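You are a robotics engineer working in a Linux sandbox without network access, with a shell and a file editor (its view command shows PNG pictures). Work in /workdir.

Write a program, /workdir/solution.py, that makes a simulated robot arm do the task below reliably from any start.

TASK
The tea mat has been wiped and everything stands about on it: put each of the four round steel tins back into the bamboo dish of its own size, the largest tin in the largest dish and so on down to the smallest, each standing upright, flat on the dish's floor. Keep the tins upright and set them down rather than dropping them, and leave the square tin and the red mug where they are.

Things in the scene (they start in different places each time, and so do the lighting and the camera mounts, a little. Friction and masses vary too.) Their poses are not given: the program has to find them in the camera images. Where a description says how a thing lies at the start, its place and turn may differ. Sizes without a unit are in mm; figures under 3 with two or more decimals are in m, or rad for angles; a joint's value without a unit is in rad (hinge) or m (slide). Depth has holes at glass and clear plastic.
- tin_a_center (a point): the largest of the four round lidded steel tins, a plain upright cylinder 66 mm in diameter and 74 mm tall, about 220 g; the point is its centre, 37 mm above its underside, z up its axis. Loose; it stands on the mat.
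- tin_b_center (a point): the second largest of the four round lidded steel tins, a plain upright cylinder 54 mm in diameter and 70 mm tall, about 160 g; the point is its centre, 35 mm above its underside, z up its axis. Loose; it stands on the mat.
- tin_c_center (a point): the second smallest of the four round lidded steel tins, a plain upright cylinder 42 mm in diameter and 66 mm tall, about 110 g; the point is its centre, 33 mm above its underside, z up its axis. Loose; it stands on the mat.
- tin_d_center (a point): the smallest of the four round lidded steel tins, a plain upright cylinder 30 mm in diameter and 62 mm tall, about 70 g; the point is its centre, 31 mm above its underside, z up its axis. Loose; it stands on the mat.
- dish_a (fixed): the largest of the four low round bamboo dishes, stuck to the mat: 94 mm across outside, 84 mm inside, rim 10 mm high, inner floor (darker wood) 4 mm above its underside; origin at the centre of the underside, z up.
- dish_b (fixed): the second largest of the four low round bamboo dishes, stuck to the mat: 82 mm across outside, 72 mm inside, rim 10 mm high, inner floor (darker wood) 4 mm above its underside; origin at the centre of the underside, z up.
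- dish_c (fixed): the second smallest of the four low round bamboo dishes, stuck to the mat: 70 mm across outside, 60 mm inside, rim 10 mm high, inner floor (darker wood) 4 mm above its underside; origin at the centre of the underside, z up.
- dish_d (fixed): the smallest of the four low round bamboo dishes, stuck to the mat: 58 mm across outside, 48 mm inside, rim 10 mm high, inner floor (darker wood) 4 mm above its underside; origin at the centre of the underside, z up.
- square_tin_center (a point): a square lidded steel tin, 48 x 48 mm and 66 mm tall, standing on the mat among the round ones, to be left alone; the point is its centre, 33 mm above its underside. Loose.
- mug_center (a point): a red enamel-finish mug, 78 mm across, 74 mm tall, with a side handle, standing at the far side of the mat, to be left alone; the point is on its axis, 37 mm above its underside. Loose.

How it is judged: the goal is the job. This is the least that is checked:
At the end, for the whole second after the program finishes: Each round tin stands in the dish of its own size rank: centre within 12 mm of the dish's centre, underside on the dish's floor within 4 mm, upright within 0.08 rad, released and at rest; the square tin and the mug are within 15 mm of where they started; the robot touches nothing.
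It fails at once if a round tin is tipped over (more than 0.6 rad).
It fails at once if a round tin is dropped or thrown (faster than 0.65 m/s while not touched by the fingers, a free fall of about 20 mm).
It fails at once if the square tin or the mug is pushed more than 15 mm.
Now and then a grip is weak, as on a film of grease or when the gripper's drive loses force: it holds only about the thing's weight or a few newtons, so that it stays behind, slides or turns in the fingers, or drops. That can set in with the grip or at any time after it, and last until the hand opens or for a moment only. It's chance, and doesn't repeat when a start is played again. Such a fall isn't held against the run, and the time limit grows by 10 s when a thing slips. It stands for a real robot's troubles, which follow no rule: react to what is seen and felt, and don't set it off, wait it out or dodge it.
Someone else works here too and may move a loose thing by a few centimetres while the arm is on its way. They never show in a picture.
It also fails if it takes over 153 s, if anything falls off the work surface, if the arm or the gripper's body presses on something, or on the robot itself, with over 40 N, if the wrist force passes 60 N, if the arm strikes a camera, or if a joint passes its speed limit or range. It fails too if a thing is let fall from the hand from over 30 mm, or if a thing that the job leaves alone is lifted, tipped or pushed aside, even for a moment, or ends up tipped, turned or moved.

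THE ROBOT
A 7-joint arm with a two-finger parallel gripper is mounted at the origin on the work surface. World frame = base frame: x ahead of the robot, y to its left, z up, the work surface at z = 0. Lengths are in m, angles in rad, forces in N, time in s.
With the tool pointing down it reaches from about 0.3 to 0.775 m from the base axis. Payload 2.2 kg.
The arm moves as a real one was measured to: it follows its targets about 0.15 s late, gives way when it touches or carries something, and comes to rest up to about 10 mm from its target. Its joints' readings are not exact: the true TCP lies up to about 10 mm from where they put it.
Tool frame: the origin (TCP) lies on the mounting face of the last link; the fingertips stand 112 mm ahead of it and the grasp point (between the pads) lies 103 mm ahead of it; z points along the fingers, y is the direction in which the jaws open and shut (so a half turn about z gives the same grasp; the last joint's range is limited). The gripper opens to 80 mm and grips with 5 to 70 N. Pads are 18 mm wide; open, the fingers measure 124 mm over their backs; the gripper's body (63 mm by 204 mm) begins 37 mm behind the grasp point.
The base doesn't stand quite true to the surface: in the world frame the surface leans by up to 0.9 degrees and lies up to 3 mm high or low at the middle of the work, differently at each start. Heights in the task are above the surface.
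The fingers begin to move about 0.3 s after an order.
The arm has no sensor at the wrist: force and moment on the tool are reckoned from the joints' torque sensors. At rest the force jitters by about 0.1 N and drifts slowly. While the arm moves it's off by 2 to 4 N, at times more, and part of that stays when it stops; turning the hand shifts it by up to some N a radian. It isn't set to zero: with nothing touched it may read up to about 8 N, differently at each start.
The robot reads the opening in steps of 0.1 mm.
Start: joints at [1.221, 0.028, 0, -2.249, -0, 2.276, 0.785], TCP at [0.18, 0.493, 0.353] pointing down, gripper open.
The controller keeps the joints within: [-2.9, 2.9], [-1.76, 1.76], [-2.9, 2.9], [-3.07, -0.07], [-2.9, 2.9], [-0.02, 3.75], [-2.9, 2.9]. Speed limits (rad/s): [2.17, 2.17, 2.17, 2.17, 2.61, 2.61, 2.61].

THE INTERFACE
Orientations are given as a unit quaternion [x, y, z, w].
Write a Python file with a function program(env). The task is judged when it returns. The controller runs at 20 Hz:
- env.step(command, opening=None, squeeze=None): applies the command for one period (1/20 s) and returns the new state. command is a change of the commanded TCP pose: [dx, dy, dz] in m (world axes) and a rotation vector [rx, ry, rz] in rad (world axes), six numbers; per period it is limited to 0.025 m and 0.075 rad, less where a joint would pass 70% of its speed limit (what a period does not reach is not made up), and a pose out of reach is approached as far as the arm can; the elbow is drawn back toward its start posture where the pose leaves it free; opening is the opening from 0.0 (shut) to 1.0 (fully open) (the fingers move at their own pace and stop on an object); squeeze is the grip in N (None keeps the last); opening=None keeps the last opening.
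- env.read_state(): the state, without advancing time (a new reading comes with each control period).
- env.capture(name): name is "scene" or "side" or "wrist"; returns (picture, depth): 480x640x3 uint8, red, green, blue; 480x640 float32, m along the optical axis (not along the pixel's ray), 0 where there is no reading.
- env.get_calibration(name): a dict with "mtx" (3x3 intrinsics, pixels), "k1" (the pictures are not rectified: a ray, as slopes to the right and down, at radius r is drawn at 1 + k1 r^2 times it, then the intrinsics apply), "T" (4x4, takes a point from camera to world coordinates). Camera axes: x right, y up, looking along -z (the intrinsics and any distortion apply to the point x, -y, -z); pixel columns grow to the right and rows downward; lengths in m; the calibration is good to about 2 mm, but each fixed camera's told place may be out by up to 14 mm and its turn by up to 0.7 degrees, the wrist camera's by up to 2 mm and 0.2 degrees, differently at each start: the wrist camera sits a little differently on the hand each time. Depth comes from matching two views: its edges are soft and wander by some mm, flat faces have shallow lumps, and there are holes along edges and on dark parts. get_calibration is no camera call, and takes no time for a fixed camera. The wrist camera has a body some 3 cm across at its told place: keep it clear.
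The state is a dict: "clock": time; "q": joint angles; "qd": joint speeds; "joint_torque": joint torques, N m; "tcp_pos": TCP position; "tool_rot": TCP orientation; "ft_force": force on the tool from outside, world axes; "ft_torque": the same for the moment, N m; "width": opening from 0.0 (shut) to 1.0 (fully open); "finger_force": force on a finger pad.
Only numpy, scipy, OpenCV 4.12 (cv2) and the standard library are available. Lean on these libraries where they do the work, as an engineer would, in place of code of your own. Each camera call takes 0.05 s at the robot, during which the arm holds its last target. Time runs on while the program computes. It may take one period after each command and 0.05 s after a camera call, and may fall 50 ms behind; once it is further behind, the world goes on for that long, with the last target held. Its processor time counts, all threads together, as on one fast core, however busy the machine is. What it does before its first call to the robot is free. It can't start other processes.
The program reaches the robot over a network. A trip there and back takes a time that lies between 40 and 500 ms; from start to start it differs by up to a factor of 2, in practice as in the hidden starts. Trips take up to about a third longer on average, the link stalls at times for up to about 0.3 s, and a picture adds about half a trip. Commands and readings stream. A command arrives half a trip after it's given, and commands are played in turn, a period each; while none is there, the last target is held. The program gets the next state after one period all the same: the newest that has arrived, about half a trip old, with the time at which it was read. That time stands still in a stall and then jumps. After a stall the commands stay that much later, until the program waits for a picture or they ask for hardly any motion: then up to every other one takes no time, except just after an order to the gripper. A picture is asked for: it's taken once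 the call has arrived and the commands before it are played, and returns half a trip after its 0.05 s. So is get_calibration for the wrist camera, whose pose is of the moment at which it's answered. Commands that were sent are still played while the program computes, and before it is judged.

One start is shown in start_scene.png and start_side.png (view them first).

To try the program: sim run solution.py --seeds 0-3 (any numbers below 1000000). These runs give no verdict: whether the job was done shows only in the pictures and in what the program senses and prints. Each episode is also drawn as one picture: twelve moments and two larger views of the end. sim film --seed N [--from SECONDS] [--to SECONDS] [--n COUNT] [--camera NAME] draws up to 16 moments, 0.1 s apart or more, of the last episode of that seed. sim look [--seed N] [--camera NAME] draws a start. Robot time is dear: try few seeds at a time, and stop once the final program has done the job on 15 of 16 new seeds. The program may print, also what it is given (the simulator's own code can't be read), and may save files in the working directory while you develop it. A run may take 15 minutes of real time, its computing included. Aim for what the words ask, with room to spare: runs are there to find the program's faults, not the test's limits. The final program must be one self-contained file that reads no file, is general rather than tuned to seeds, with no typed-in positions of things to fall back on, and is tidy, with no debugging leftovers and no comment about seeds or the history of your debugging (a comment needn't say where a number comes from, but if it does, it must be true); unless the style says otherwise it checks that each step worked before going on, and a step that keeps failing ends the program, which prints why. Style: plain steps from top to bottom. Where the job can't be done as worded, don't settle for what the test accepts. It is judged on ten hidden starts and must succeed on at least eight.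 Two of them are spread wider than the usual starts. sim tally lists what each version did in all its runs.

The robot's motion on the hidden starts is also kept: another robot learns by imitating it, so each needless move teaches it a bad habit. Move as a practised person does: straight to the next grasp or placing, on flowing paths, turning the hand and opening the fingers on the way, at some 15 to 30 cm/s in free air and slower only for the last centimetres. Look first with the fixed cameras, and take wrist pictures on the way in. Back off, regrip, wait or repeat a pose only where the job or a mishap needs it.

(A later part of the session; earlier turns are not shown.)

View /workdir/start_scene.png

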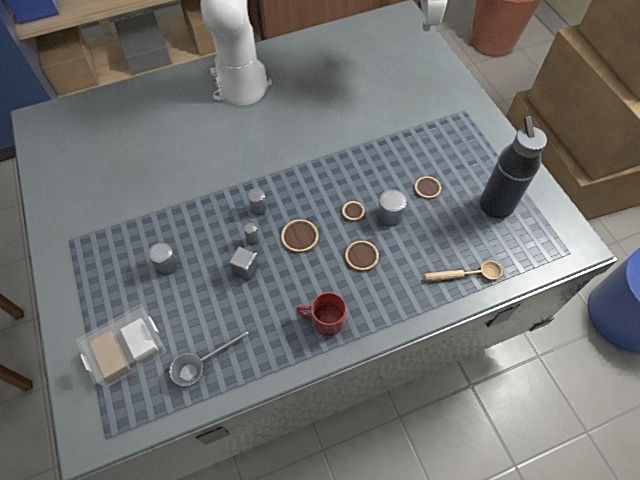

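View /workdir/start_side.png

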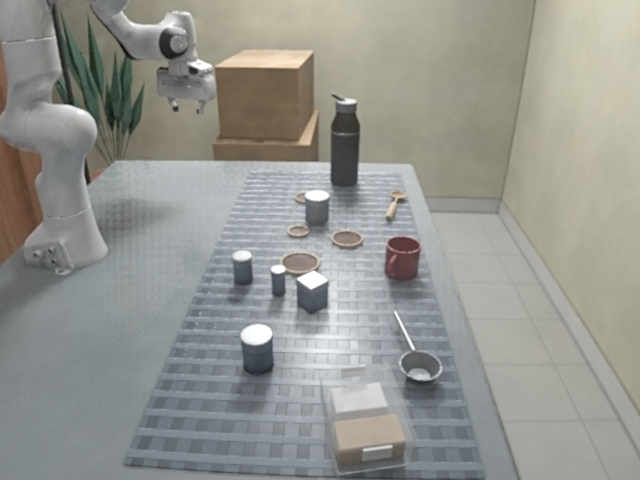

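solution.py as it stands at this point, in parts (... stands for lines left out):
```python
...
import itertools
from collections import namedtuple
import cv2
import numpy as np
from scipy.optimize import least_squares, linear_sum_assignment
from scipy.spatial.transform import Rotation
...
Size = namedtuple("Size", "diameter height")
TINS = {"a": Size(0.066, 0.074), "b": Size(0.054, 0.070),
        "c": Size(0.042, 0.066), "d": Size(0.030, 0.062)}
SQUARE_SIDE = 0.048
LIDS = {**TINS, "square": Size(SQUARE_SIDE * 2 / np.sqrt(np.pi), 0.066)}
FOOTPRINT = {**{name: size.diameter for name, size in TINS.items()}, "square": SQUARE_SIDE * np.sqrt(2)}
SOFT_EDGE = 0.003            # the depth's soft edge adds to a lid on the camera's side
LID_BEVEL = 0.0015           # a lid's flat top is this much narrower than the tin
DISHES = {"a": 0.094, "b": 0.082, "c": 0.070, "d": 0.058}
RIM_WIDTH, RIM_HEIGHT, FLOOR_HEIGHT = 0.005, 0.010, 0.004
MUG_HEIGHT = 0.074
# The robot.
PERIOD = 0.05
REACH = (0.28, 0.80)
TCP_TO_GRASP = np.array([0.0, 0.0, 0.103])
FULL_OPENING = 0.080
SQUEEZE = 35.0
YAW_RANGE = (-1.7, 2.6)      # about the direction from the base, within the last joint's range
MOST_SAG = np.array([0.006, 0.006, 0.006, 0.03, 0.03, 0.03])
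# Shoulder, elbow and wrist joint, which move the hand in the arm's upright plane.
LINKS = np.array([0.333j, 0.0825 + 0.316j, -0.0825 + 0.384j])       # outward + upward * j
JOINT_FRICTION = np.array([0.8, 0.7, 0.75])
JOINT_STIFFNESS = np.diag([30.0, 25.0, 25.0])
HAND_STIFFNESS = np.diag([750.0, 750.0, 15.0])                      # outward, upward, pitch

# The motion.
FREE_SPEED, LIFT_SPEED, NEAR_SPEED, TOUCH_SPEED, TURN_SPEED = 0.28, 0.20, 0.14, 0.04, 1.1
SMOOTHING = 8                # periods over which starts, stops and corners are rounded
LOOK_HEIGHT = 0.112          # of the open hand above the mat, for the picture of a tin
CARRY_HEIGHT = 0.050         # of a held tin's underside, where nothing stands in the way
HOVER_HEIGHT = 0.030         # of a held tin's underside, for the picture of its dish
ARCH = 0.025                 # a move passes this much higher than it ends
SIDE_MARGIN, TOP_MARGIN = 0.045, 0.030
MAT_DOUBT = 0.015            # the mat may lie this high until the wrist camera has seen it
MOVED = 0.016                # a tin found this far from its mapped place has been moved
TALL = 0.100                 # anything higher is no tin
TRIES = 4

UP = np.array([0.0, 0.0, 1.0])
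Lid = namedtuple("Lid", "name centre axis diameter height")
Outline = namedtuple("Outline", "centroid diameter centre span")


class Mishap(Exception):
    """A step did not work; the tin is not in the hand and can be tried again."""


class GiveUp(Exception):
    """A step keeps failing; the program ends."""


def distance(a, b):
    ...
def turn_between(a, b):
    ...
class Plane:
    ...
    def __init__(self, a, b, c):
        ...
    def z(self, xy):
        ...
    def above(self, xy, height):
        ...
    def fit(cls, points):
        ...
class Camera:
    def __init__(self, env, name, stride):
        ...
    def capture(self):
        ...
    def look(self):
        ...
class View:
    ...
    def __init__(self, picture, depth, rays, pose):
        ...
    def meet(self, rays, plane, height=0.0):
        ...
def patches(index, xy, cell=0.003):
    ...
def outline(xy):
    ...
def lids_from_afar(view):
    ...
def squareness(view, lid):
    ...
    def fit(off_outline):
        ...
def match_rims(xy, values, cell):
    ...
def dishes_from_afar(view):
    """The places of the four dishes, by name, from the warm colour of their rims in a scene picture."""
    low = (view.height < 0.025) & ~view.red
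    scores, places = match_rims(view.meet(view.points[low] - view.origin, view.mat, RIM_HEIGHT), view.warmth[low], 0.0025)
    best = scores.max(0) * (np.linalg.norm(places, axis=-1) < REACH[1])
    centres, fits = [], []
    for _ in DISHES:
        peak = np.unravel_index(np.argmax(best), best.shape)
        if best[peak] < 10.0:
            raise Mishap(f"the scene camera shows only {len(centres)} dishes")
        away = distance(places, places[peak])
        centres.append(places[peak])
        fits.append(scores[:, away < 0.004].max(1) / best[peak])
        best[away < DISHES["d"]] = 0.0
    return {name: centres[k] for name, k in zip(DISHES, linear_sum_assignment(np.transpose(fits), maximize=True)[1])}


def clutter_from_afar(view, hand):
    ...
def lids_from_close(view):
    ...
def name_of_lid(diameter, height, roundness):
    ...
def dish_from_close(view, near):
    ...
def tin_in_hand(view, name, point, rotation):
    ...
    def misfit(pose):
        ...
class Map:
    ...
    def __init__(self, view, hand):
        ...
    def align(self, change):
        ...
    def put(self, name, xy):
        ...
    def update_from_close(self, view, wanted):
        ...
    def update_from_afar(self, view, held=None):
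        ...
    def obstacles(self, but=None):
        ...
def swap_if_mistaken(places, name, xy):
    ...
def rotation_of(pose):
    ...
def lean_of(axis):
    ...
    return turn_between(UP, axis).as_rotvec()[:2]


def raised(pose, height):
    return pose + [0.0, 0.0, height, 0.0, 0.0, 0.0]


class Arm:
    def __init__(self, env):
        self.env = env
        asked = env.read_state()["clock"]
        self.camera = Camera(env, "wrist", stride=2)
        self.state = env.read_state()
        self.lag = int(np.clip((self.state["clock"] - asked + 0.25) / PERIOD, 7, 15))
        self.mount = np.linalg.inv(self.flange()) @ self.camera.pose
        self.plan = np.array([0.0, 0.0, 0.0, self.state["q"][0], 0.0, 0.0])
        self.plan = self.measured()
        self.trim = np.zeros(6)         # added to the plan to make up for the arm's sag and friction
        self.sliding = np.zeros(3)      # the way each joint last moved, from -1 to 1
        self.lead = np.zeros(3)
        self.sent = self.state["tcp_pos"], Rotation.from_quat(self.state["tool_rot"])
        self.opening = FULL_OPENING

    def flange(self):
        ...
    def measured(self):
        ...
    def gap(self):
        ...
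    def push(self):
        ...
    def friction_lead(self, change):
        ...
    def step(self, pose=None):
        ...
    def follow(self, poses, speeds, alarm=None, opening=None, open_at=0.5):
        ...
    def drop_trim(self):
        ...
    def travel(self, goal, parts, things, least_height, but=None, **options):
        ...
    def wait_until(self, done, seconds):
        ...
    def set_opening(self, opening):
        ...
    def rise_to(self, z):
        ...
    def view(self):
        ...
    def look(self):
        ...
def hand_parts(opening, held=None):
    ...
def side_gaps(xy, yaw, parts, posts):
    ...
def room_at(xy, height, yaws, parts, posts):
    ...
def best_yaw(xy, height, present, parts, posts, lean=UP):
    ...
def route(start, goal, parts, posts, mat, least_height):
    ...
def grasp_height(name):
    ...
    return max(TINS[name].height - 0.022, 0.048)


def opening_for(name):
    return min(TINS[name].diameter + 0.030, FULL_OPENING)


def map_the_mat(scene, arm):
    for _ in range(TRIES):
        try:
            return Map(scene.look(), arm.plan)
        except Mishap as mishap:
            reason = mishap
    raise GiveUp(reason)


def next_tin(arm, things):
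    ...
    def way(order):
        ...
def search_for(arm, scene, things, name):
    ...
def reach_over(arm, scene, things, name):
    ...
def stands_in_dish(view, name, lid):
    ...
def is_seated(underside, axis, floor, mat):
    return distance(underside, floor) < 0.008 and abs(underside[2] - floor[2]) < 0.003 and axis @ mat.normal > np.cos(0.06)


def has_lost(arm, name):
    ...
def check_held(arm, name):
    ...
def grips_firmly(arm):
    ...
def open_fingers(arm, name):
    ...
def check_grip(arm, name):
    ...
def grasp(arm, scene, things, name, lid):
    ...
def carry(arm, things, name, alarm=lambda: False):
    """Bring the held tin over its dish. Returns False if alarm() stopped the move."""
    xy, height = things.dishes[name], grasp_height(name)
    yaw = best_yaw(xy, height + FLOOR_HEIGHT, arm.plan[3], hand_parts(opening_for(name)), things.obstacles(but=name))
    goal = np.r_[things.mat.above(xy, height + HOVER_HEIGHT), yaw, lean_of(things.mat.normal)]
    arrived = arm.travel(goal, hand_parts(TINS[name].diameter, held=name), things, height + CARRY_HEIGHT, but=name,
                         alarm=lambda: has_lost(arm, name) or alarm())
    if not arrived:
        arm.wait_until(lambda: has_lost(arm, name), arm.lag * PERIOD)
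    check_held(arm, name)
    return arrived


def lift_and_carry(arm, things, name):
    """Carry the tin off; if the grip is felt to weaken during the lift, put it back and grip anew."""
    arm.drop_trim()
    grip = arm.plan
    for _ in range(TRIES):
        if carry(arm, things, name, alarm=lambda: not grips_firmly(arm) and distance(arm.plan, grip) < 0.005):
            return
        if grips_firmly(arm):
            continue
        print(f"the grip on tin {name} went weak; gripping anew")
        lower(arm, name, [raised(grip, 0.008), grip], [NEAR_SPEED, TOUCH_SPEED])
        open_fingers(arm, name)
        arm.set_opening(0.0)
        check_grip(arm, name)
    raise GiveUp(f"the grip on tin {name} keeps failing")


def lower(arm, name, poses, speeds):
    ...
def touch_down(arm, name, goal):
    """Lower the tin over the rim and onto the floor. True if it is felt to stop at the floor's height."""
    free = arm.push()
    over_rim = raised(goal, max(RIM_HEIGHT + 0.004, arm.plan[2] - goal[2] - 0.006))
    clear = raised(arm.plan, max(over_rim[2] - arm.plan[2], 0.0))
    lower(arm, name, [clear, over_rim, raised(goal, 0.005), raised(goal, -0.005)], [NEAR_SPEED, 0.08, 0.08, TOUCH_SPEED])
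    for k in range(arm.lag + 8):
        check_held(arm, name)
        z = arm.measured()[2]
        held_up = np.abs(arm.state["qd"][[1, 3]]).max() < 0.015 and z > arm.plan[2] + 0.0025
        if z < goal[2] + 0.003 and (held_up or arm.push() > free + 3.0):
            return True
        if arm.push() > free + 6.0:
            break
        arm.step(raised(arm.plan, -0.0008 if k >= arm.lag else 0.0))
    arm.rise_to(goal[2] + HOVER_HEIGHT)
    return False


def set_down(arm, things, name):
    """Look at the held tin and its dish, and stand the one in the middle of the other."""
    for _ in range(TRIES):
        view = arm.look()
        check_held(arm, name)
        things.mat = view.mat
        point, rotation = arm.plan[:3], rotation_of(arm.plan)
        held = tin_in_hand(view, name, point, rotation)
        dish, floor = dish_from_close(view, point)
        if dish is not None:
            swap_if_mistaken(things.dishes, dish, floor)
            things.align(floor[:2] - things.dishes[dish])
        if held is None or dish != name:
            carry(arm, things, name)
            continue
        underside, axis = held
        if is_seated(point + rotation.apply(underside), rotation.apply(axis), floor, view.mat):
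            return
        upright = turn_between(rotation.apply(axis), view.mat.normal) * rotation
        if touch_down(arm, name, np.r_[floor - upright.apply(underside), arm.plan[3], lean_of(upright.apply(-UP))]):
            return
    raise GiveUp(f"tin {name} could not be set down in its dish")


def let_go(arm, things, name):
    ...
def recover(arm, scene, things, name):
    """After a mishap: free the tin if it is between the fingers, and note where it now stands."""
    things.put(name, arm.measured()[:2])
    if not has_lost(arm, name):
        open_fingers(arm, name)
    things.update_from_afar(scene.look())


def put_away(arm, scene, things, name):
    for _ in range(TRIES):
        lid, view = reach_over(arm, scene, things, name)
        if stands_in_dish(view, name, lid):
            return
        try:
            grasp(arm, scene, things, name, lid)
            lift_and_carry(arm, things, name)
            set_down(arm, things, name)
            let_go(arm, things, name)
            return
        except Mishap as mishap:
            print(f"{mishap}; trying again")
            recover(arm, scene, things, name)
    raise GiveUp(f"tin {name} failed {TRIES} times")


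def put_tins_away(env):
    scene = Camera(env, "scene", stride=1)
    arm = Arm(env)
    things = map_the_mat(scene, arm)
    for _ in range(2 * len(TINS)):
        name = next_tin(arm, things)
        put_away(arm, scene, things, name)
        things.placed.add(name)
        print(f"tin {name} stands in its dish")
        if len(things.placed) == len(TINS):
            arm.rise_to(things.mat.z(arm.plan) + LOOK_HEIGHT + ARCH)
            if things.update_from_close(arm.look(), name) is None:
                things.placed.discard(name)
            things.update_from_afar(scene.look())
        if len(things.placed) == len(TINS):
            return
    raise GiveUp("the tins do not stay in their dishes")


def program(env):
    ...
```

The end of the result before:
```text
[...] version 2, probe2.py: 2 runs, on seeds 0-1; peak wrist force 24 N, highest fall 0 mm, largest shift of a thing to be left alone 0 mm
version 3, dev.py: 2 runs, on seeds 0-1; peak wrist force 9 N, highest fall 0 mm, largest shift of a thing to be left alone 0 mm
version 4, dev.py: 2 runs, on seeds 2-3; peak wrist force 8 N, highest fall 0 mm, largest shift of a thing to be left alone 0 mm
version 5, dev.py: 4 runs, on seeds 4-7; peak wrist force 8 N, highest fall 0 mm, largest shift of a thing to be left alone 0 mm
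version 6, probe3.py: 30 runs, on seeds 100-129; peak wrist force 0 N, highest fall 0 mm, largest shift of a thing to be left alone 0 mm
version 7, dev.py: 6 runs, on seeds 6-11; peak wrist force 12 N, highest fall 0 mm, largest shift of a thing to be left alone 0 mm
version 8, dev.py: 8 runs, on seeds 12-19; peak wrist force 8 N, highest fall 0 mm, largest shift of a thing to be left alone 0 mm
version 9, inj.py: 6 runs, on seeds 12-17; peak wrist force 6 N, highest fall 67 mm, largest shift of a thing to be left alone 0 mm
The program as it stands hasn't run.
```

```bash
cd /workdir && python3 - <<'EOF'
s=open('solution.py').read()
def rep(a,b):
    global s
    assert s.count(a)==1,(s.count(a),a)
    s=s.replace(a,b)
rep('''MOST_SAG = np.array([0.006, 0.006, 0.006, 0.03, 0.03, 0.03])
''','''MOST_SAG = np.array([0.006, 0.006, 0.006, 0.03, 0.03, 0.03])        # of the hand from its target pose
''')
rep('FREE_SPEED, LIFT_SPEED, NEAR_SPEED, TOUCH_SPEED, TURN_SPEED = 0.28,','FREE_SPEED, LIFT_SPEED, NEAR_SPEED, TOUCH_SPEED, TURN_SPEED = 0.26,')
rep('"""A step did not work; the tin is not in the hand and can be tried again."""','"""A step did not work and can be tried again."""')
rep('''    scores, places = match_rims(view.meet(view.points[low] - view.origin, view.mat, RIM_HEIGHT), view.warmth[low], 0.0025)
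''','''    xy = view.meet(view.points[low] - view.origin, view.mat, RIM_HEIGHT)
    scores, places = match_rims(xy, view.warmth[low], 0.0025)
''')
rep('''        self.lag = int(np.clip((self.state["clock"] - asked + 0.25) / PERIOD, 7, 15))
''','''        # Periods from a command to its showing in the readings: a trip over the network and the arm's own delay.
        self.lag = int(np.clip((self.state["clock"] - asked + 0.25) / PERIOD, 7, 15))
''')
rep('''class Arm:
    def __init__''','''class Arm:
    """Leads the hand along planned poses and takes the wrist pictures."""

    def __init__''')
rep('''    return distance(underside, floor) < 0.008 and abs(underside[2] - floor[2]) < 0.003 and axis @ mat.normal > np.cos(0.06)
''','''    return (distance(underside, floor) < 0.008 and abs(underside[2] - floor[2]) < 0.003
            and axis @ mat.normal > np.cos(0.06))
''')
rep('''        if grips_firmly(arm):
            continue
''','''        if grips_firmly(arm):           # it was weak for a moment only
            continue
''')
rep('''    lower(arm, name, [clear, over_rim, raised(goal, 0.005), raised(goal, -0.005)], [NEAR_SPEED, 0.08, 0.08, TOUCH_SPEED])
''','''    lower(arm, name, [clear, over_rim, raised(goal, 0.005), raised(goal, -0.005)],
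          [NEAR_SPEED, 0.08, 0.08, TOUCH_SPEED])
''')
rep('''        if touch_down(arm, name, np.r_[floor - upright.apply(underside), arm.plan[3], lean_of(upright.apply(-UP))]):
''','''        goal = np.r_[floor - upright.apply(underside), arm.plan[3], lean_of(upright.apply(-UP))]
        if touch_down(arm, name, goal):
''')
rep('''def map_the_mat(scene, arm):
''','''def map_the_mat(scene, arm):
    """Find the tins, the dishes and the clutter with the scene camera."""
''')
rep('''def put_away(arm, scene, things, name):
''','''def put_away(arm, scene, things, name):
    """Take one tin from where it stands to its dish."""
''')
rep('''def put_tins_away(env):
''','''def put_tins_away(env):
    """Put the tins away one by one; at the end draw the hand up and see that they all still stand there."""
''')
open('solution.py','w').write(s)
EOF
awk 'length>120{print FILENAME": "FNR": "length}' solution.py; python3 -m pyflakes solution.py 2>&1 | head
cat > inj2.txt <<'EOF'

# pretend that the tin moved after the wrist look: falsify the lid's place once
_reach=reach_over; _n=[0]
def reach_over(arm,scene,things,name):
    lid,view=_reach(arm,scene,things,name)
    if not _n[0]:
        _n[0]=1
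        rng=np.random.default_rng(int(abs(lid.centre[0])*1e6)); a=rng.uniform(0,2*np.pi); d=rng.uniform(.02,.035)
        off=np.array([np.cos(a),np.sin(a),0])*d
        print('   FALSE offset',name,'ahead/aside',np.round(1e3*rotation_of(arm.plan).apply(off,inverse=True)[:2]))
        lid=lid._replace(centre=lid.centre+off)
    return lid,view
_put=put_away
def put_away(*a):
    _put(*a); raise GiveUp('test over')
EOF
cat solution.py rec.txt inj2.txt > inj.py; sim run inj.py --seeds 12-15 | grep -v "stands in its\|drawn"
```

```text
seed 12: ran (15.55 s, 0.06 s of it while the program computed)
  peaks (forces smoothed over 0.04 s; joint_speed as a share of its limit): {'wrist_N': 20.68, 'joint_speed': 0.42}
  printed:
       FALSE offset d ahead/aside [ -3. -33.]
    3.0 d at [483.5, 347.1, 70.4] off [-32.5, 22.6] yaw 0.94 room [66.4]
    the fingers met something on the way down to tin d; trying again
    6.3 d at [510.5, 336.8, 71.3] off [22.9, -11.2] yaw 0.85 room [41.3]
       grasp err [1.3, 0.1, -0.2, -19.5, -7.1, -6.8] gap 29.1
    the grip on tin d went weak; gripping anew
       held ([-4.6, 0.4, 49.7], 14.0)
       seated? False [-8.0, -3.1, 21.9] tilt 0.018 F -1.7
       held ([-5.6, 0.4, 49.6], 35.1)
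       seated? True [0.2, -0.8, 0.2] tilt 0.020 F 0.1
    stopped: test over
    key 1166254 lag 7 weak [(130, 8.2, 24.8)]
seed 13: ran (11.57 s, 0.07 s of it while the program computed)
  peaks (forces smoothed over 0.04 s; joint_speed as a share of its limit): {'wrist_N': 23.72, 'joint_speed': 0.52}; upsets: ['tin_a was moved 32 mm at 2.5 s']
  printed:
       FALSE offset d ahead/aside [ -0. -20.]
    3.4 d at [382.8, 224.8, 73.4] off [-11.6, 16.1] yaw 0.86 room [78.7]
    the fingers did not close on tin d; trying again
    stopped: tin d is nowhere to be seen upright; it may have tipped over
    key 1202660 lag 7 weak []
seed 14: ran (15.12 s, 0.07 s of it while the program computed)
  peaks (forces smoothed over 0.04 s; joint_speed as a share of its limit): {'wrist_N': 5.95, 'joint_speed': 0.26}
  printed:
       FALSE offset d ahead/aside [-27. -14.]
    2.9 d at [391.1, 284.1, 68.7] off [-19.5, -17.0] yaw 0.93 room [55.1]
    the fingers did not close on tin d; trying again
    6.8 d at [417.5, 298.2, 68.9] off [-4.1, -2.5] yaw 0.76 room [38.2]
       grasp err [0.3, -0.7, 0.4, -0.3, -5.8, -2.7] gap 29.1
       held ([-2.6, 0.6, 49.7], 13.6)
       seated? False [-4.5, 8.1, 19.5] tilt 0.016 F -1.7
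       held ([-2.9, 0.9, 49.5], 20.9)
       seated? True [-0.7, 2.9, 0.0] tilt 0.014 F 0.5
    stopped: test over
    key 1181134 lag 7 weak []
seed 15: ran (14.82 s, 0.07 s of it while the program computed)
  peaks (forces smoothed over 0.04 s; joint_speed as a share of its limit): {'wrist_N': 5.9, 'joint_speed': 0.33}
  printed:
       FALSE offset b ahead/aside [29. -7.]
    3.8 b at [506.3, 41.9, 77.0] off [19.9, 21.4] yaw 0.73 room [20.6]
    the fingers did not close on tin b; trying again
    7.5 b at [481.1, 21.7, 77.4] off [-25.5, -20.6] yaw 0.47 room [46.0]
       grasp err [0.8, 0.1, -0.2, -22.7, -10.4, -2.2] gap 53.1
       held ([-3.8, -1.4, 48.7], 16.4)
       seated? False [-7.4, 3.6, 19.7] tilt 0.025 F -0.9
       held ([-4.1, -1.4, 48.6], 21.8)
       seated? True [-0.5, -0.8, 0.4] tilt 0.006 F 1.0
    stopped: test over
    key 1168772 lag 7 weak []
4 run
```

```bash
cd /workdir && sim film --seed 13 --from 2.2 --to 6.0 --n 12 --camera side; cat tr.py; python3 tr.py 1202660 20 110 3
```

```text
picture: /workdir/pics/part_2_13.png
from ana import *
import sys
steps,pics,cal,ev,mount=pickle.load(open('data/r_%s.pkl'%sys.argv[1],'rb'))
a,b=int(sys.argv[2]),int(sys.argv[3]); st=int(sys.argv[4]) if len(sys.argv)>4 else 1
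for i,(c,o,s,plan,trim) in enumerate(steps):
    if not a<=i<b: continue
    for e in ev:
        if e[2]==i: print('##',e[:2])
    for p in pics:
        if p[3]==i: print('-- pic',p[0],p[2]['clock'],np.round((p[2]['tcp_pos']+R.from_quat(p[2]['tool_rot']).apply([0,0,.103]))*1e3,1),np.round(p[2]['ft_force'][2],1))
    r=R.from_quat(s['tool_rot']); g=s['tcp_pos']+r.apply([0,0,.103]); z=r.apply([0,0,1])
    if i%st==0: print(i,'%.2f'%s['clock'],'plan',np.round(plan[:3]*1e3,1),'%.2f'%plan[3],'meas',np.round(g*1e3,1),np.round(z[:2]*1e3),'trim',np.round(trim[:3]*1e3,1),'F',np.round(s['ft_force'],1),'%.1f %.1f'%(s['width']*80,s['finger_force']),'%.0f'%(o*80))
21 1.78 plan [319.6 307.4 186. ] 0.99 meas [258.5 393.8 210.7] [-16. -17.] trim [0. 0. 0.] F [-1.   5.9  1.8] 80.0 0.0 60
24 1.93 plan [342.3 277.5 175.7] 0.95 meas [278.6 365.  201.5] [-15. -13.] trim [0. 0. 0.] F [-1.   4.9  1.9] 80.0 0.0 60
27 2.08 plan [365.  247.5 165.4] 0.92 meas [302.2 332.7 190.8] [-14. -10.] trim [0. 0. 0.] F [-0.9  6.1  1.5] 80.0 0.0 60
30 2.23 plan [385.3 220.7 153.9] 0.88 meas [322.7 303.9 182.8] [-13.  -6.] trim [0. 0. 0.] F [-0.9  5.8  1.1] 80.0 0.0 60
33 2.38 plan [393.9 209.4 138.9] 0.87 meas [345.1 273.9 176.3] [-10.  -2.] trim [0. 0. 0.] F [-1.1  6.   2.4] 76.6 0.0 60
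36 2.53 plan [394.4 208.7 129.2] 0.87 meas [367.7 244.4 166.7] [-7. -5.] trim [0. 0. 0.] F [0.2 7.1 2.8] 63.1 0.0 60
39 2.67 plan [394.4 208.7 127.1] 0.87 meas [385.8 217.6 154.9] [ -2. -10.] trim [0. 0. 0.] F [0.  4.5 3.3] 60.1 0.0 60
42 2.83 plan [394.4 208.7 127. ] 0.87 meas [393.9 204.8 139.8] [ -2. -11.] trim [0. 0. 0.] F [0.3 5.2 2.3] 60.0 0.0 60
## ('grasp', ['d'])
-- pic wrist 3.375 [394.7 208.5 125.4] 2.2
45 3.48 plan [394.3 209.  124.7] 0.86 meas [394.7 208.6 125.4] [ -0. -11.] trim [-0.3  0.2  1.6] F [0.3 6.2 2.3] 60.0 0.0 60
48 3.62 plan [390.4 214.3 116.5] 0.86 meas [394.5 208.8 125.4] [ -0. -11.] trim [-0.3  0.2  1.6] F [0.6 5.9 2.4] 60.0 0.0 60
51 3.76 plan [384.7 222.1 100. ] 0.86 meas [394.5 208.8 125.4] [ -0. -11.] trim [-0.3  0.2  1.6] F [0.6 5.9 2.4] 60.0 0.0 60
54 3.92 plan [383.  224.4  80.1] 0.86 meas [394.1 210.1 125.2] [ 1. -9.] trim [-0.3  0.2  1.6] F [0.7 5.4 2.7] 60.0 0.0 60
57 4.07 plan [382.9 224.4  63.9] 0.86 meas [390.3 215.9 119.4] [ 4. -2.] trim [-0.3  0.2  1.6] F [0.5 5.9 2.7] 60.0 0.0 60
60 4.22 plan [382.9 224.4  59.5] 0.86 meas [382.4 223.8 102.2] [9. 6.] trim [-0.3  0.2  1.6] F [-0.9  6.9  3.2] 60.0 0.0 0
-- pic scene 4.75 [383.5 223.2  68.4] 1.1
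63 4.83 plan [382.9 224.4  59.4] 0.86 meas [380.4 223.7  61.5] [16. 11.] trim [-0.3  0.2  1.6] F [-0.5  6.1  0.9] 55.9 0.0 0
66 5.00 plan [382.9 224.4  59.4] 0.86 meas [381.7 224.5  58.8] [17. 10.] trim [-0.3  0.2  1.6] F [-0.2  6.3  1.9] 40.2 0.0 0
69 5.15 plan [382.9 224.4  59.4] 0.86 meas [383.1 224.9  59.4] [19. 11.] trim [-0.3  0.2  1.6] F [-0.1  6.1  1.9] 25.4 0.0 0
## ('recover', ['d'])
## ('reach_over', ['d'])
-- pic scene 5.675 [382.9 224.9  59.2] 1.7
72 5.78 plan [382.7 224.6  62.4] 0.87 meas [382.9 224.9  59.2] [17. 14.] trim [0. 0. 0.] F [-0.1  6.1  1.7] 0.4 0.0 0
75 5.92 plan [382.7 224.6  77.4] 0.87 meas [382.9 224.9  59.2] [17. 14.] trim [0. 0. 0.] F [-0.2  6.2  1.7] 0.4 0.0 0
78 6.07 plan [382.7 224.6 106.2] 0.86 meas [382.9 225.   59.2] [17. 14.] trim [0. 0. 0.] F [-0.3  6.2  1.9] 0.4 0.0 0
81 6.22 plan [382.9 224.7 132. ] 0.80 meas [383.2 225.2  59.9] [18. 15.] trim [0. 0. 0.] F [-0.5  6.2  1.4] 0.4 0.0 0
84 6.38 plan [383.1 224.9 132.5] 0.75 meas [385.  228.2  72.4] [20. 21.] trim [0. 0. 0.] F [-0.2  5.5  0.1] 0.4 0.0 60
87 6.53 plan [383.1 224.9 124. ] 0.75 meas [387.8 231.2 103.2] [20. 26.] trim [0. 0. 0.] F [1.8 5.7 0.1] 0.4 0.0 60
90 6.67 plan [383.1 224.9 122.2] 0.75 meas [387.1 230.8 133.6] [17. 26.] trim [0. 0. 0.] F [-0.4  5.7  1.2] 0.4 0.0 60
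93 6.78 plan [383.1 224.9 122.1] 0.75 meas [384.  229.1 138.7] [17. 25.] trim [0. 0. 0.] F [-1.2  6.   2. ] 0.4 0.0 60
## ('search_for', ['d'])
-- pic wrist 7.4167 [383.  225.7 120.4] 1.9
-- pic scene 7.8833 [383.  225.7 120.4] 2.0
96 8.03 plan [380.1 223.1 126.4] 0.74 meas [383.  225.7 120.4] [11. 13.] trim [0. 0. 0.] F [0.8 5.5 2. ] 60.0 0.0 60
99 8.19 plan [365.  214.4 147.2] 0.70 meas [383.  225.7 120.4] [11. 13.] trim [0. 0. 0.] F [0.8 5.5 2.2] 60.0 0.0 60
102 8.33 plan [343.4 201.9 176.6] 0.64 meas [383.  225.7 120.4] [11. 13.] trim [0. 0. 0.] F [0.8 5.6 2.1] 60.0 0.0 60
105 8.49 plan [321.7 189.4 206. ] 0.59 meas [381.5 225.  122. ] [11. 12.] trim [0. 0. 0.] F [1.9 6.  0.7] 60.0 0.0 60
108 8.64 plan [305.6 180.  222.7] 0.54 meas [370.4 219.5 138. ] [-2.  6.] trim [0. 0. 0.] F [ 1.4  5.6 -0. ] 60.0 0.0 60
```

View /workdir/pics/part_2_13.png

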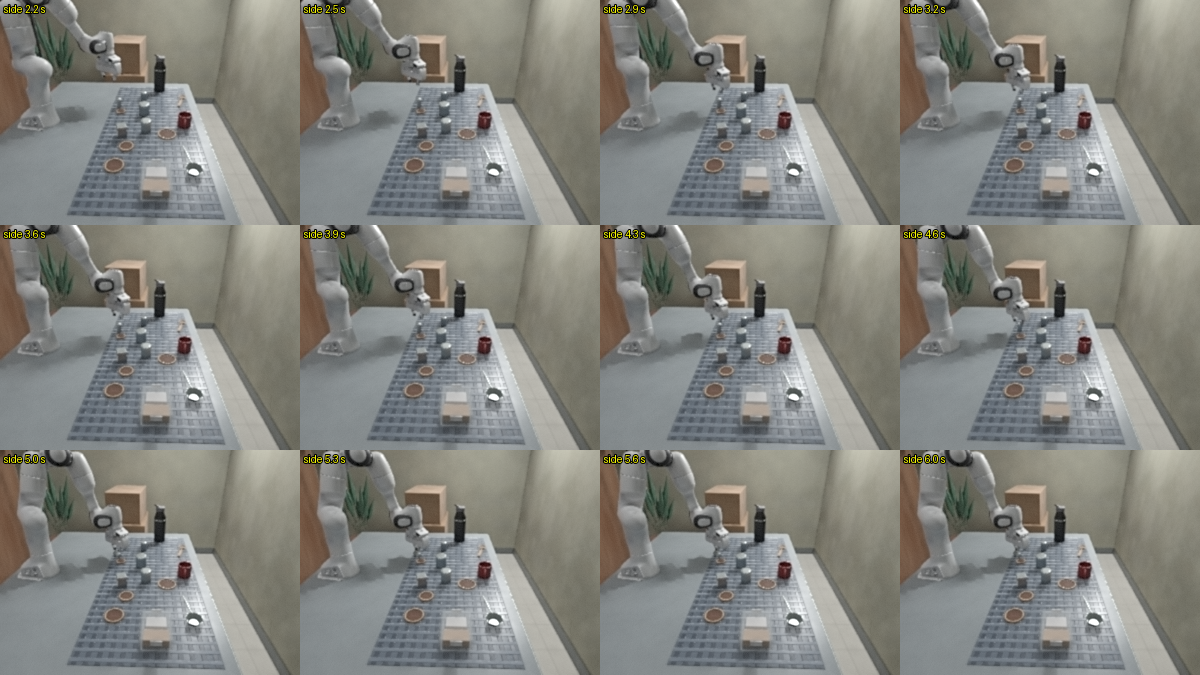

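```bash
cd /workdir && sim run solution.py --seeds 20-23
```

```text
seed 20: ran (34.93 s, 0.07 s of it while the program computed)
  peaks (forces smoothed over 0.04 s; joint_speed as a share of its limit): {'wrist_N': 9.35, 'joint_speed': 0.48}; upsets: ['tin_a was moved 26 mm at 1.9 s']
  printed:
    tin a stands in its dish
    tin d stands in its dish
    tin b stands in its dish
    tin c stands in its dish
    done: all four tins stand in their dishes
seed 21: ran (39.69 s, 0.07 s of it while the program computed)
  peaks (forces smoothed over 0.04 s; joint_speed as a share of its limit): {'wrist_N': 7.38, 'joint_speed': 0.43}
  printed:
    tin b stands in its dish
    tin c stands in its dish
    tin a stands in its dish
    the grip on tin d went weak; gripping anew
    tin d stands in its dish
    done: all four tins stand in their dishes
seed 22: ran (38.45 s, 0.05 s of it while the program computed)
  peaks (forces smoothed over 0.04 s; joint_speed as a share of its limit): {'wrist_N': 7.96, 'joint_speed': 0.37}
  printed:
    tin c stands in its dish
    tin b stands in its dish
    tin a stands in its dish
    tin d stands in its dish
    done: all four tins stand in their dishes
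seed 23: ran (47.38 s, 0.06 s of it while the program computed)
  peaks (forces smoothed over 0.04 s; joint_speed as a share of its limit): {'wrist_N': 16.91, 'joint_speed': 0.45}; upsets: ['tin_a was moved 27 mm at 2.8 s']
  printed:
    the grip on tin d went weak; gripping anew
    the grip on tin d went weak; gripping anew
    tin d slipped out of the fingers; trying again
    tin d stands in its dish
    tin a stands in its dish
    tin c stands in its dish
    tin b stands in its dish
    done: all four tins stand in their dishes
seed 20 drawn, picture: /workdir/pics/film_74_20.png
seed 21 drawn, picture: /workdir/pics/film_74_21.png
seed 22 drawn, picture: /workdir/pics/film_74_22.png
seed 23 drawn, picture: /workdir/pics/film_74_23.png
4 run
```

View /workdir/pics/film_74_23.png

```bash
cd /workdir && sim film --seed 23 --from 4.0 --to 16 --n 16 --camera wrist; sim film --seed 23 --from 4.0 --to 16 --n 16 --camera scene
```

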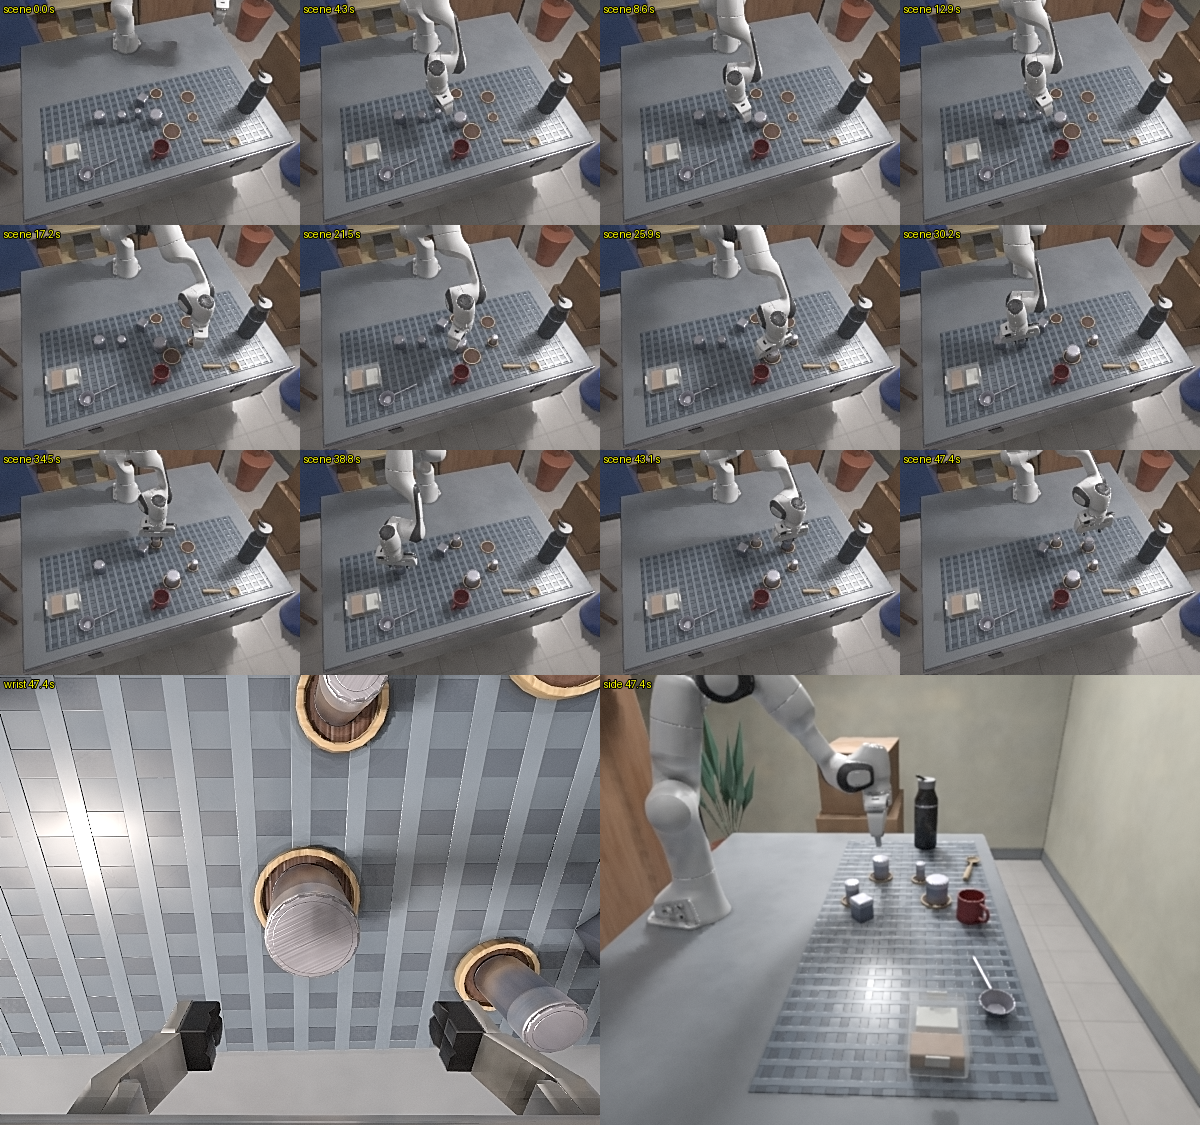

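```text
picture: /workdir/pics/part_3_23.png
picture: /workdir/pics/part_4_23.png
```

View /workdir/pics/part_3_23.png

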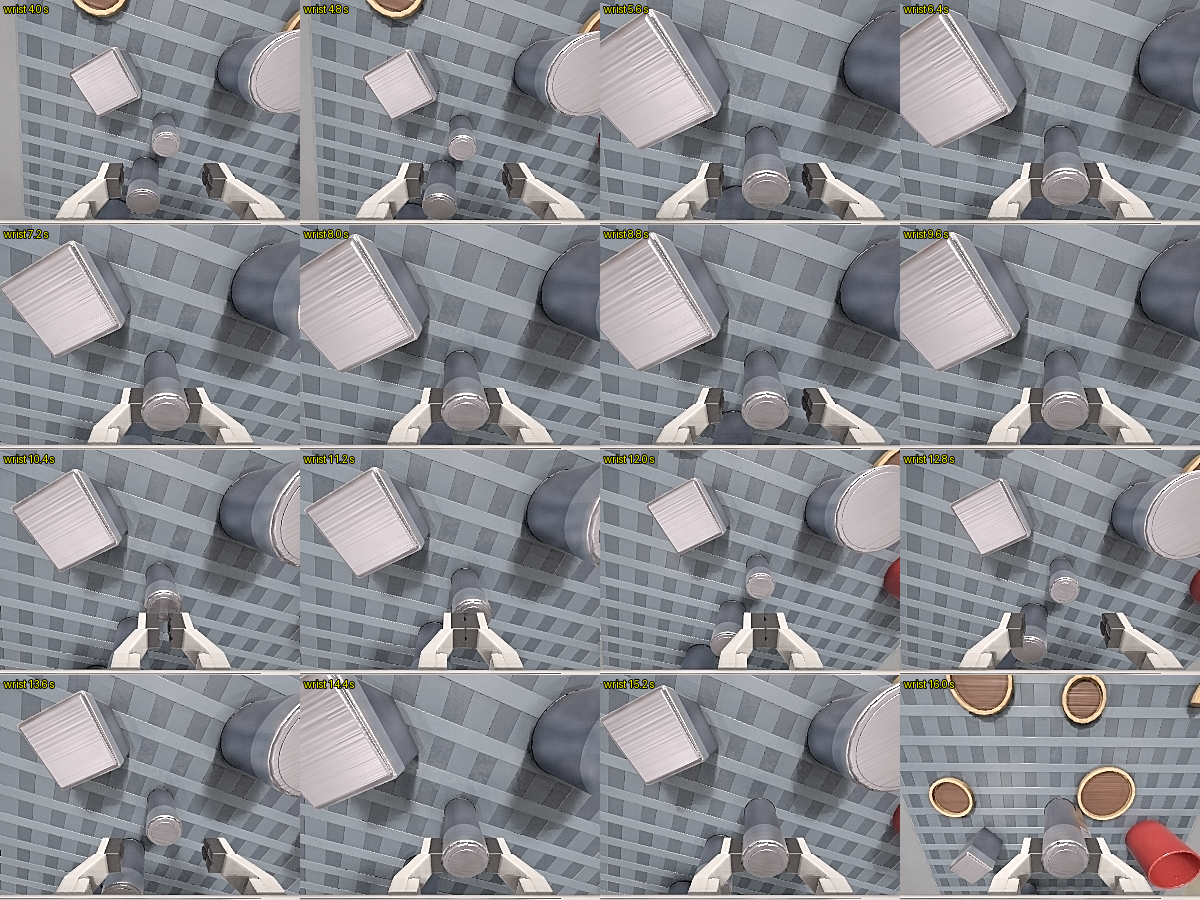

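```bash
cd /workdir && python3 tr.py 1166254 122 175 1 | cut -c1-170
```

```text
122 7.78 plan [510.9 336.5  57.3] 0.85 meas [512.4 336.3  57.1] [40. -9.] trim [ 1.3 -0.7  1.2] F [ 0.3  2.  -0.2] 47.6 0.0 0
123 7.84 plan [510.9 336.5  57.3] 0.85 meas [512.4 336.4  57.1] [40. -9.] trim [ 1.3 -0.7  1.2] F [ 0.3  1.9 -0.1] 41.1 0.0 0
124 7.88 plan [510.9 336.5  57.3] 0.85 meas [512.3 336.5  57.1] [40. -9.] trim [ 1.3 -0.7  1.2] F [ 0.5  1.9 -0. ] 37.0 0.0 0
125 7.93 plan [510.9 336.5  57.3] 0.85 meas [512.3 336.5  57.1] [40. -9.] trim [ 1.3 -0.7  1.2] F [0.2 2.  0. ] 32.1 0.1 0
126 7.99 plan [510.9 336.5  57.3] 0.85 meas [512.2 336.6  57.1] [40. -9.] trim [ 1.3 -0.7  1.2] F [0.5 1.8 0.9] 29.1 35.0 0
## ('carry', ['d'])
127 8.04 plan [512.1 335.8  58.7] 0.84 meas [512.2 336.6  57.1] [40. -9.] trim [0. 0. 0.] F [0.4 2.  0.4] 29.1 35.0 0
128 8.09 plan [512.1 335.8  59.9] 0.84 meas [512.2 336.6  57.1] [40. -9.] trim [0. 0. 0.] F [0.3 2.  0.8] 29.1 35.0 0
129 8.14 plan [512.1 335.8  62.8] 0.84 meas [512.2 336.6  57.1] [40. -9.] trim [0. 0. 0.] F [0.3 1.8 1. ] 29.1 35.0 0
130 8.18 plan [512.1 335.8  67.8] 0.84 meas [512.2 336.6  57. ] [40. -9.] trim [0. 0. 0.] F [0.4 2.  0.6] 29.2 24.8 0
131 8.23 plan [512.1 335.8  71.5] 0.84 meas [512.2 336.6  57. ] [40. -9.] trim [0. 0. 0.] F [0.4 2.1 0.7] 29.4 21.1 0
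132 8.28 plan [512.1 335.8  74. ] 0.84 meas [512.2 336.6  57. ] [40. -9.] trim [0. 0. 0.] F [0.3 2.  0.8] 29.4 20.7 0
133 8.33 plan [512.1 335.8  75.3] 0.84 meas [512.2 336.7  57.1] [40. -9.] trim [0. 0. 0.] F [0.2 1.8 0.5] 29.4 20.7 0
134 8.39 plan [512.1 335.8  75.3] 0.84 meas [512.3 336.6  57.1] [40. -9.] trim [0. 0. 0.] F [ 0.4  1.8 -0.9] 29.4 20.7 0
135 8.44 plan [512.1 335.8  75.3] 0.84 meas [512.6 336.8  57.9] [41. -8.] trim [0. 0. 0.] F [ 0.1  1.8 -1.9] 29.4 20.7 0
136 8.48 plan [512.1 335.8  75.3] 0.84 meas [513.1 337.1  59.5] [43. -7.] trim [0. 0. 0.] F [ 0.8  2.5 -2.9] 29.4 20.7 0
137 8.54 plan [512.1 335.8  75.3] 0.84 meas [513.6 337.3  63. ] [44. -7.] trim [0. 0. 0.] F [ 1.3  3.1 -2.7] 29.4 20.7 0
138 8.59 plan [512.1 335.8  75.3] 0.84 meas [514.  337.6  66.7] [43. -7.] trim [0. 0. 0.] F [ 1.3  3.7 -2.5] 29.4 20.7 0
139 8.64 plan [512.1 335.8  75.3] 0.84 meas [514.1 337.7  70.2] [43. -7.] trim [0. 0. 0.] F [ 1.3  4.  -1.1] 29.4 20.7 0
140 8.68 plan [512.1 335.8  75.3] 0.84 meas [513.9 337.7  72.3] [42. -7.] trim [0. 0. 0.] F [ 0.7  3.8 -1.2] 29.4 20.7 0
141 8.73 plan [512.1 335.8  75.1] 0.84 meas [513.5 337.4  73.9] [41. -7.] trim [0. 0. 0.] F [ 1.   4.1 -1. ] 29.4 20.7 0
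142 8.78 plan [512.1 335.8  74.3] 0.84 meas [513.  337.1  74.3] [40. -8.] trim [0. 0. 0.] F [ 0.9  3.8 -1.1] 29.4 20.7 0
143 8.84 plan [512.1 335.8  72.8] 0.84 meas [512.4 336.6  73.8] [38. -9.] trim [0. 0. 0.] F [ 0.5  3.9 -1.5] 29.4 20.7 0
144 8.89 plan [512.1 335.8  70.5] 0.84 meas [511.8 336.2  73.2] [37. -9.] trim [0. 0. 0.] F [ 0.1  3.9 -1.5] 29.4 20.7 0
145 8.93 plan [512.1 335.8  67.8] 0.84 meas [511.5 335.9  72.9] [ 36. -10.] trim [0. 0. 0.] F [ 0.3  4.1 -1.3] 29.4 20.7 0
146 8.99 plan [512.1 335.8  64.9] 0.84 meas [511.2 335.8  72.6] [ 36. -10.] trim [0. 0. 0.] F [ 0.5  4.3 -1. ] 29.4 20.7 0
147 9.04 plan [512.1 335.8  62.5] 0.84 meas [511.2 335.8  72.6] [ 36. -10.] trim [0. 0. 0.] F [ 0.5  4.3 -0.8] 29.4 20.7 0
148 9.08 plan [512.1 335.8  60.7] 0.84 meas [511.2 335.8  72.6] [ 36. -10.] trim [0. 0. 0.] F [ 0.7  4.4 -0.7] 29.4 20.7 0
149 9.14 plan [512.1 335.8  59.6] 0.84 meas [511.1 335.7  72.4] [ 35. -10.] trim [0. 0. 0.] F [ 0.7  4.3 -0.3] 29.4 20.7 0
150 9.18 plan [512.1 335.8  58.9] 0.84 meas [510.9 335.6  71.9] [ 35. -10.] trim [0. 0. 0.] F [1.  4.  0.3] 29.4 20.7 0
151 9.24 plan [512.1 335.8  58.6] 0.84 meas [510.4 335.2  70.2] [ 33. -12.] trim [0. 0. 0.] F [1.  3.2 0.4] 29.4 20.7 0
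152 9.29 plan [512.1 335.8  58.5] 0.84 meas [510.1 334.9  67.7] [ 32. -12.] trim [0. 0. 0.] F [1.1 3.7 0.4] 29.4 20.7 0
153 9.34 plan [512.1 335.8  58.5] 0.84 meas [509.9 334.7  64.7] [ 32. -12.] trim [0. 0. 0.] F [0.9 3.3 0.1] 29.4 20.7 0
154 9.39 plan [512.1 335.8  58.5] 0.84 meas [509.7 334.5  61.7] [ 33. -12.] trim [0. 0. 0.] F [ 0.8  3.  -0.4] 29.4 20.7 60
155 9.44 plan [512.1 335.8  58.5] 0.84 meas [509.5 334.4  59.1] [ 33. -12.] trim [0. 0. 0.] F [ 0.8  2.3 -1.1] 29.4 20.7 60
156 9.48 plan [512.1 335.8  58.5] 0.84 meas [509.6 334.4  57.5] [ 34. -12.] trim [0. 0. 0.] F [ 0.6  2.  -1.1] 29.4 20.7 60
157 9.54 plan [512.1 335.8  58.5] 0.84 meas [509.9 334.6  56.7] [ 35. -11.] trim [0. 0. 0.] F [0.7 1.7 0.4] 29.4 20.7 60
158 9.59 plan [512.1 335.8  58.5] 0.84 meas [510.3 334.9  57. ] [ 35. -11.] trim [0. 0. 0.] F [ 0.7  2.  -0.5] 29.4 20.7 60
159 9.64 plan [512.1 335.8  58.5] 0.84 meas [510.7 335.2  57.3] [ 36. -10.] trim [0. 0. 0.] F [ 0.8  1.9 -0.6] 29.4 20.7 60
160 9.69 plan [512.1 335.8  58.5] 0.84 meas [510.9 335.4  57.5] [ 37. -10.] trim [0. 0. 0.] F [ 0.6  2.2 -0.6] 29.4 20.7 60
161 9.74 plan [512.1 335.8  58.5] 0.84 meas [511.  335.4  57.6] [ 37. -10.] trim [0. 0. 0.] F [ 0.5  2.2 -0.7] 29.4 20.7 60
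162 9.78 plan [512.1 335.8  58.5] 0.84 meas [511.  335.4  57.6] [ 37. -10.] trim [0. 0. 0.] F [ 0.5  2.1 -0.8] 29.4 20.7 60
163 9.83 plan [512.1 335.8  58.5] 0.84 meas [511.  335.4  57.6] [ 37. -10.] trim [0. 0. 0.] F [0.4 2.1 0. ] 30.1 0.0 60
164 9.89 plan [512.1 335.8  58.5] 0.84 meas [511.1 335.5  57.7] [37. -9.] trim [0. 0. 0.] F [0.4 1.9 0. ] 34.1 0.0 60
165 9.93 plan [512.1 335.8  58.5] 0.84 meas [511.2 335.5  57.8] [37. -9.] trim [0. 0. 0.] F [0.4 2.  0.1] 37.7 0.0 0
166 9.98 plan [512.1 335.8  58.5] 0.84 meas [511.3 335.5  57.8] [37. -9.] trim [0. 0. 0.] F [0.3 2.3 0. ] 42.5 0.0 0
167 10.04 plan [512.1 335.8  58.5] 0.84 meas [511.4 335.6  57.9] [37. -9.] trim [0. 0. 0.] F [0.3 2.2 0. ] 48.3 0.0 0
168 10.08 plan [512.1 335.8  58.5] 0.84 meas [511.4 335.6  57.9] [37. -9.] trim [0. 0. 0.] F [ 0.3  2.2 -0.1] 52.3 0.0 0
169 10.13 plan [512.1 335.8  58.5] 0.84 meas [511.4 335.6  57.9] [37. -9.] trim [0. 0. 0.] F [ 0.4  2.2 -0.1] 56.9 0.0 0
170 10.18 plan [512.1 335.8  58.5] 0.84 meas [511.4 335.6  57.9] [37. -9.] trim [0. 0. 0.] F [ 0.4  2.2 -0.2] 58.9 0.0 0
171 10.24 plan [512.1 335.8  58.5] 0.84 meas [511.4 335.6  57.8] [37. -9.] trim [0. 0. 0.] F [ 0.5  2.3 -0.2] 59.7 0.0 0
172 10.28 plan [512.1 335.8  58.5] 0.84 meas [511.4 335.6  57.9] [37. -9.] trim [0. 0. 0.] F [ 0.4  2.3 -0.3] 59.8 0.0 0
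173 10.34 plan [512.1 335.8  58.5] 0.84 meas [511.4 335.6  57.8] [37. -9.] trim [0. 0. 0.] F [ 0.4  2.3 -0.2] 60.0 0.0 0
174 10.39 plan [512.1 335.8  58.5] 0.84 meas [511.4 335.6  57.8] [37. -9.] trim [0. 0. 0.] F [ 0.5  2.3 -0.1] 58.9 0.0 0
```

```bash
cd /workdir && python3 - <<'EOF'
s=open('solution.py').read()
a='''    if not arrived:
        arm.wait_until(lambda: has_lost(arm, name), arm.lag * PERIOD)
'''
b='''    if not arrived:                     # let the hand come to rest; fingers that have lost the tin then close
        arm.wait_until(lambda: has_lost(arm, name), (arm.lag + 5) * PERIOD)
'''
assert s.count(a)==1
open('solution.py','w').write(s.replace(a,b))
EOF
sim run solution.py --seeds 24-27
```

```text
seed 24: ran (39.71 s, 0.07 s of it while the program computed)
  peaks (forces smoothed over 0.04 s; joint_speed as a share of its limit): {'wrist_N': 7.9, 'joint_speed': 0.54}; upsets: ['tin_a was moved 35 mm at 6.1 s']
  printed:
    tin d stands in its dish
    tin b stands in its dish
    the grip on tin c went weak; gripping anew
    tin c stands in its dish
    tin a stands in its dish
    done: all four tins stand in their dishes
seed 25: ran (43.3 s, 0.05 s of it while the program computed)
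  peaks (forces smoothed over 0.04 s; joint_speed as a share of its limit): {'wrist_N': 7.71, 'joint_speed': 0.32}
  printed:
    the grip on tin a went weak; gripping anew
    the grip on tin a went weak; gripping anew
    tin a stands in its dish
    tin c stands in its dish
    tin b stands in its dish
    tin d stands in its dish
    done: all four tins stand in their dishes
seed 26: ran (36.43 s)
  peaks (forces smoothed over 0.04 s; joint_speed as a share of its limit): {'wrist_N': 6.78, 'joint_speed': 0.46}
  printed:
    tin c stands in its dish
    tin b stands in its dish
    tin d stands in its dish
    tin a stands in its dish
    done: all four tins stand in their dishes
seed 27: ran (35.61 s, 0.05 s of it while the program computed)
  peaks (forces smoothed over 0.04 s; joint_speed as a share of its limit): {'wrist_N': 6.29, 'joint_speed': 0.43}; upsets: ['tin_a was moved 32 mm at 2.6 s']
  printed:
    tin b stands in its dish
    tin d stands in its dish
    tin c stands in its dish
    tin a stands in its dish
    done: all four tins stand in their dishes
seed 24 drawn, picture: /workdir/pics/film_78_24.png
seed 25 drawn, picture: /workdir/pics/film_78_25.png
seed 26 drawn, picture: /workdir/pics/film_78_26.png
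seed 27 drawn, picture: /workdir/pics/film_78_27.png
4 run
```

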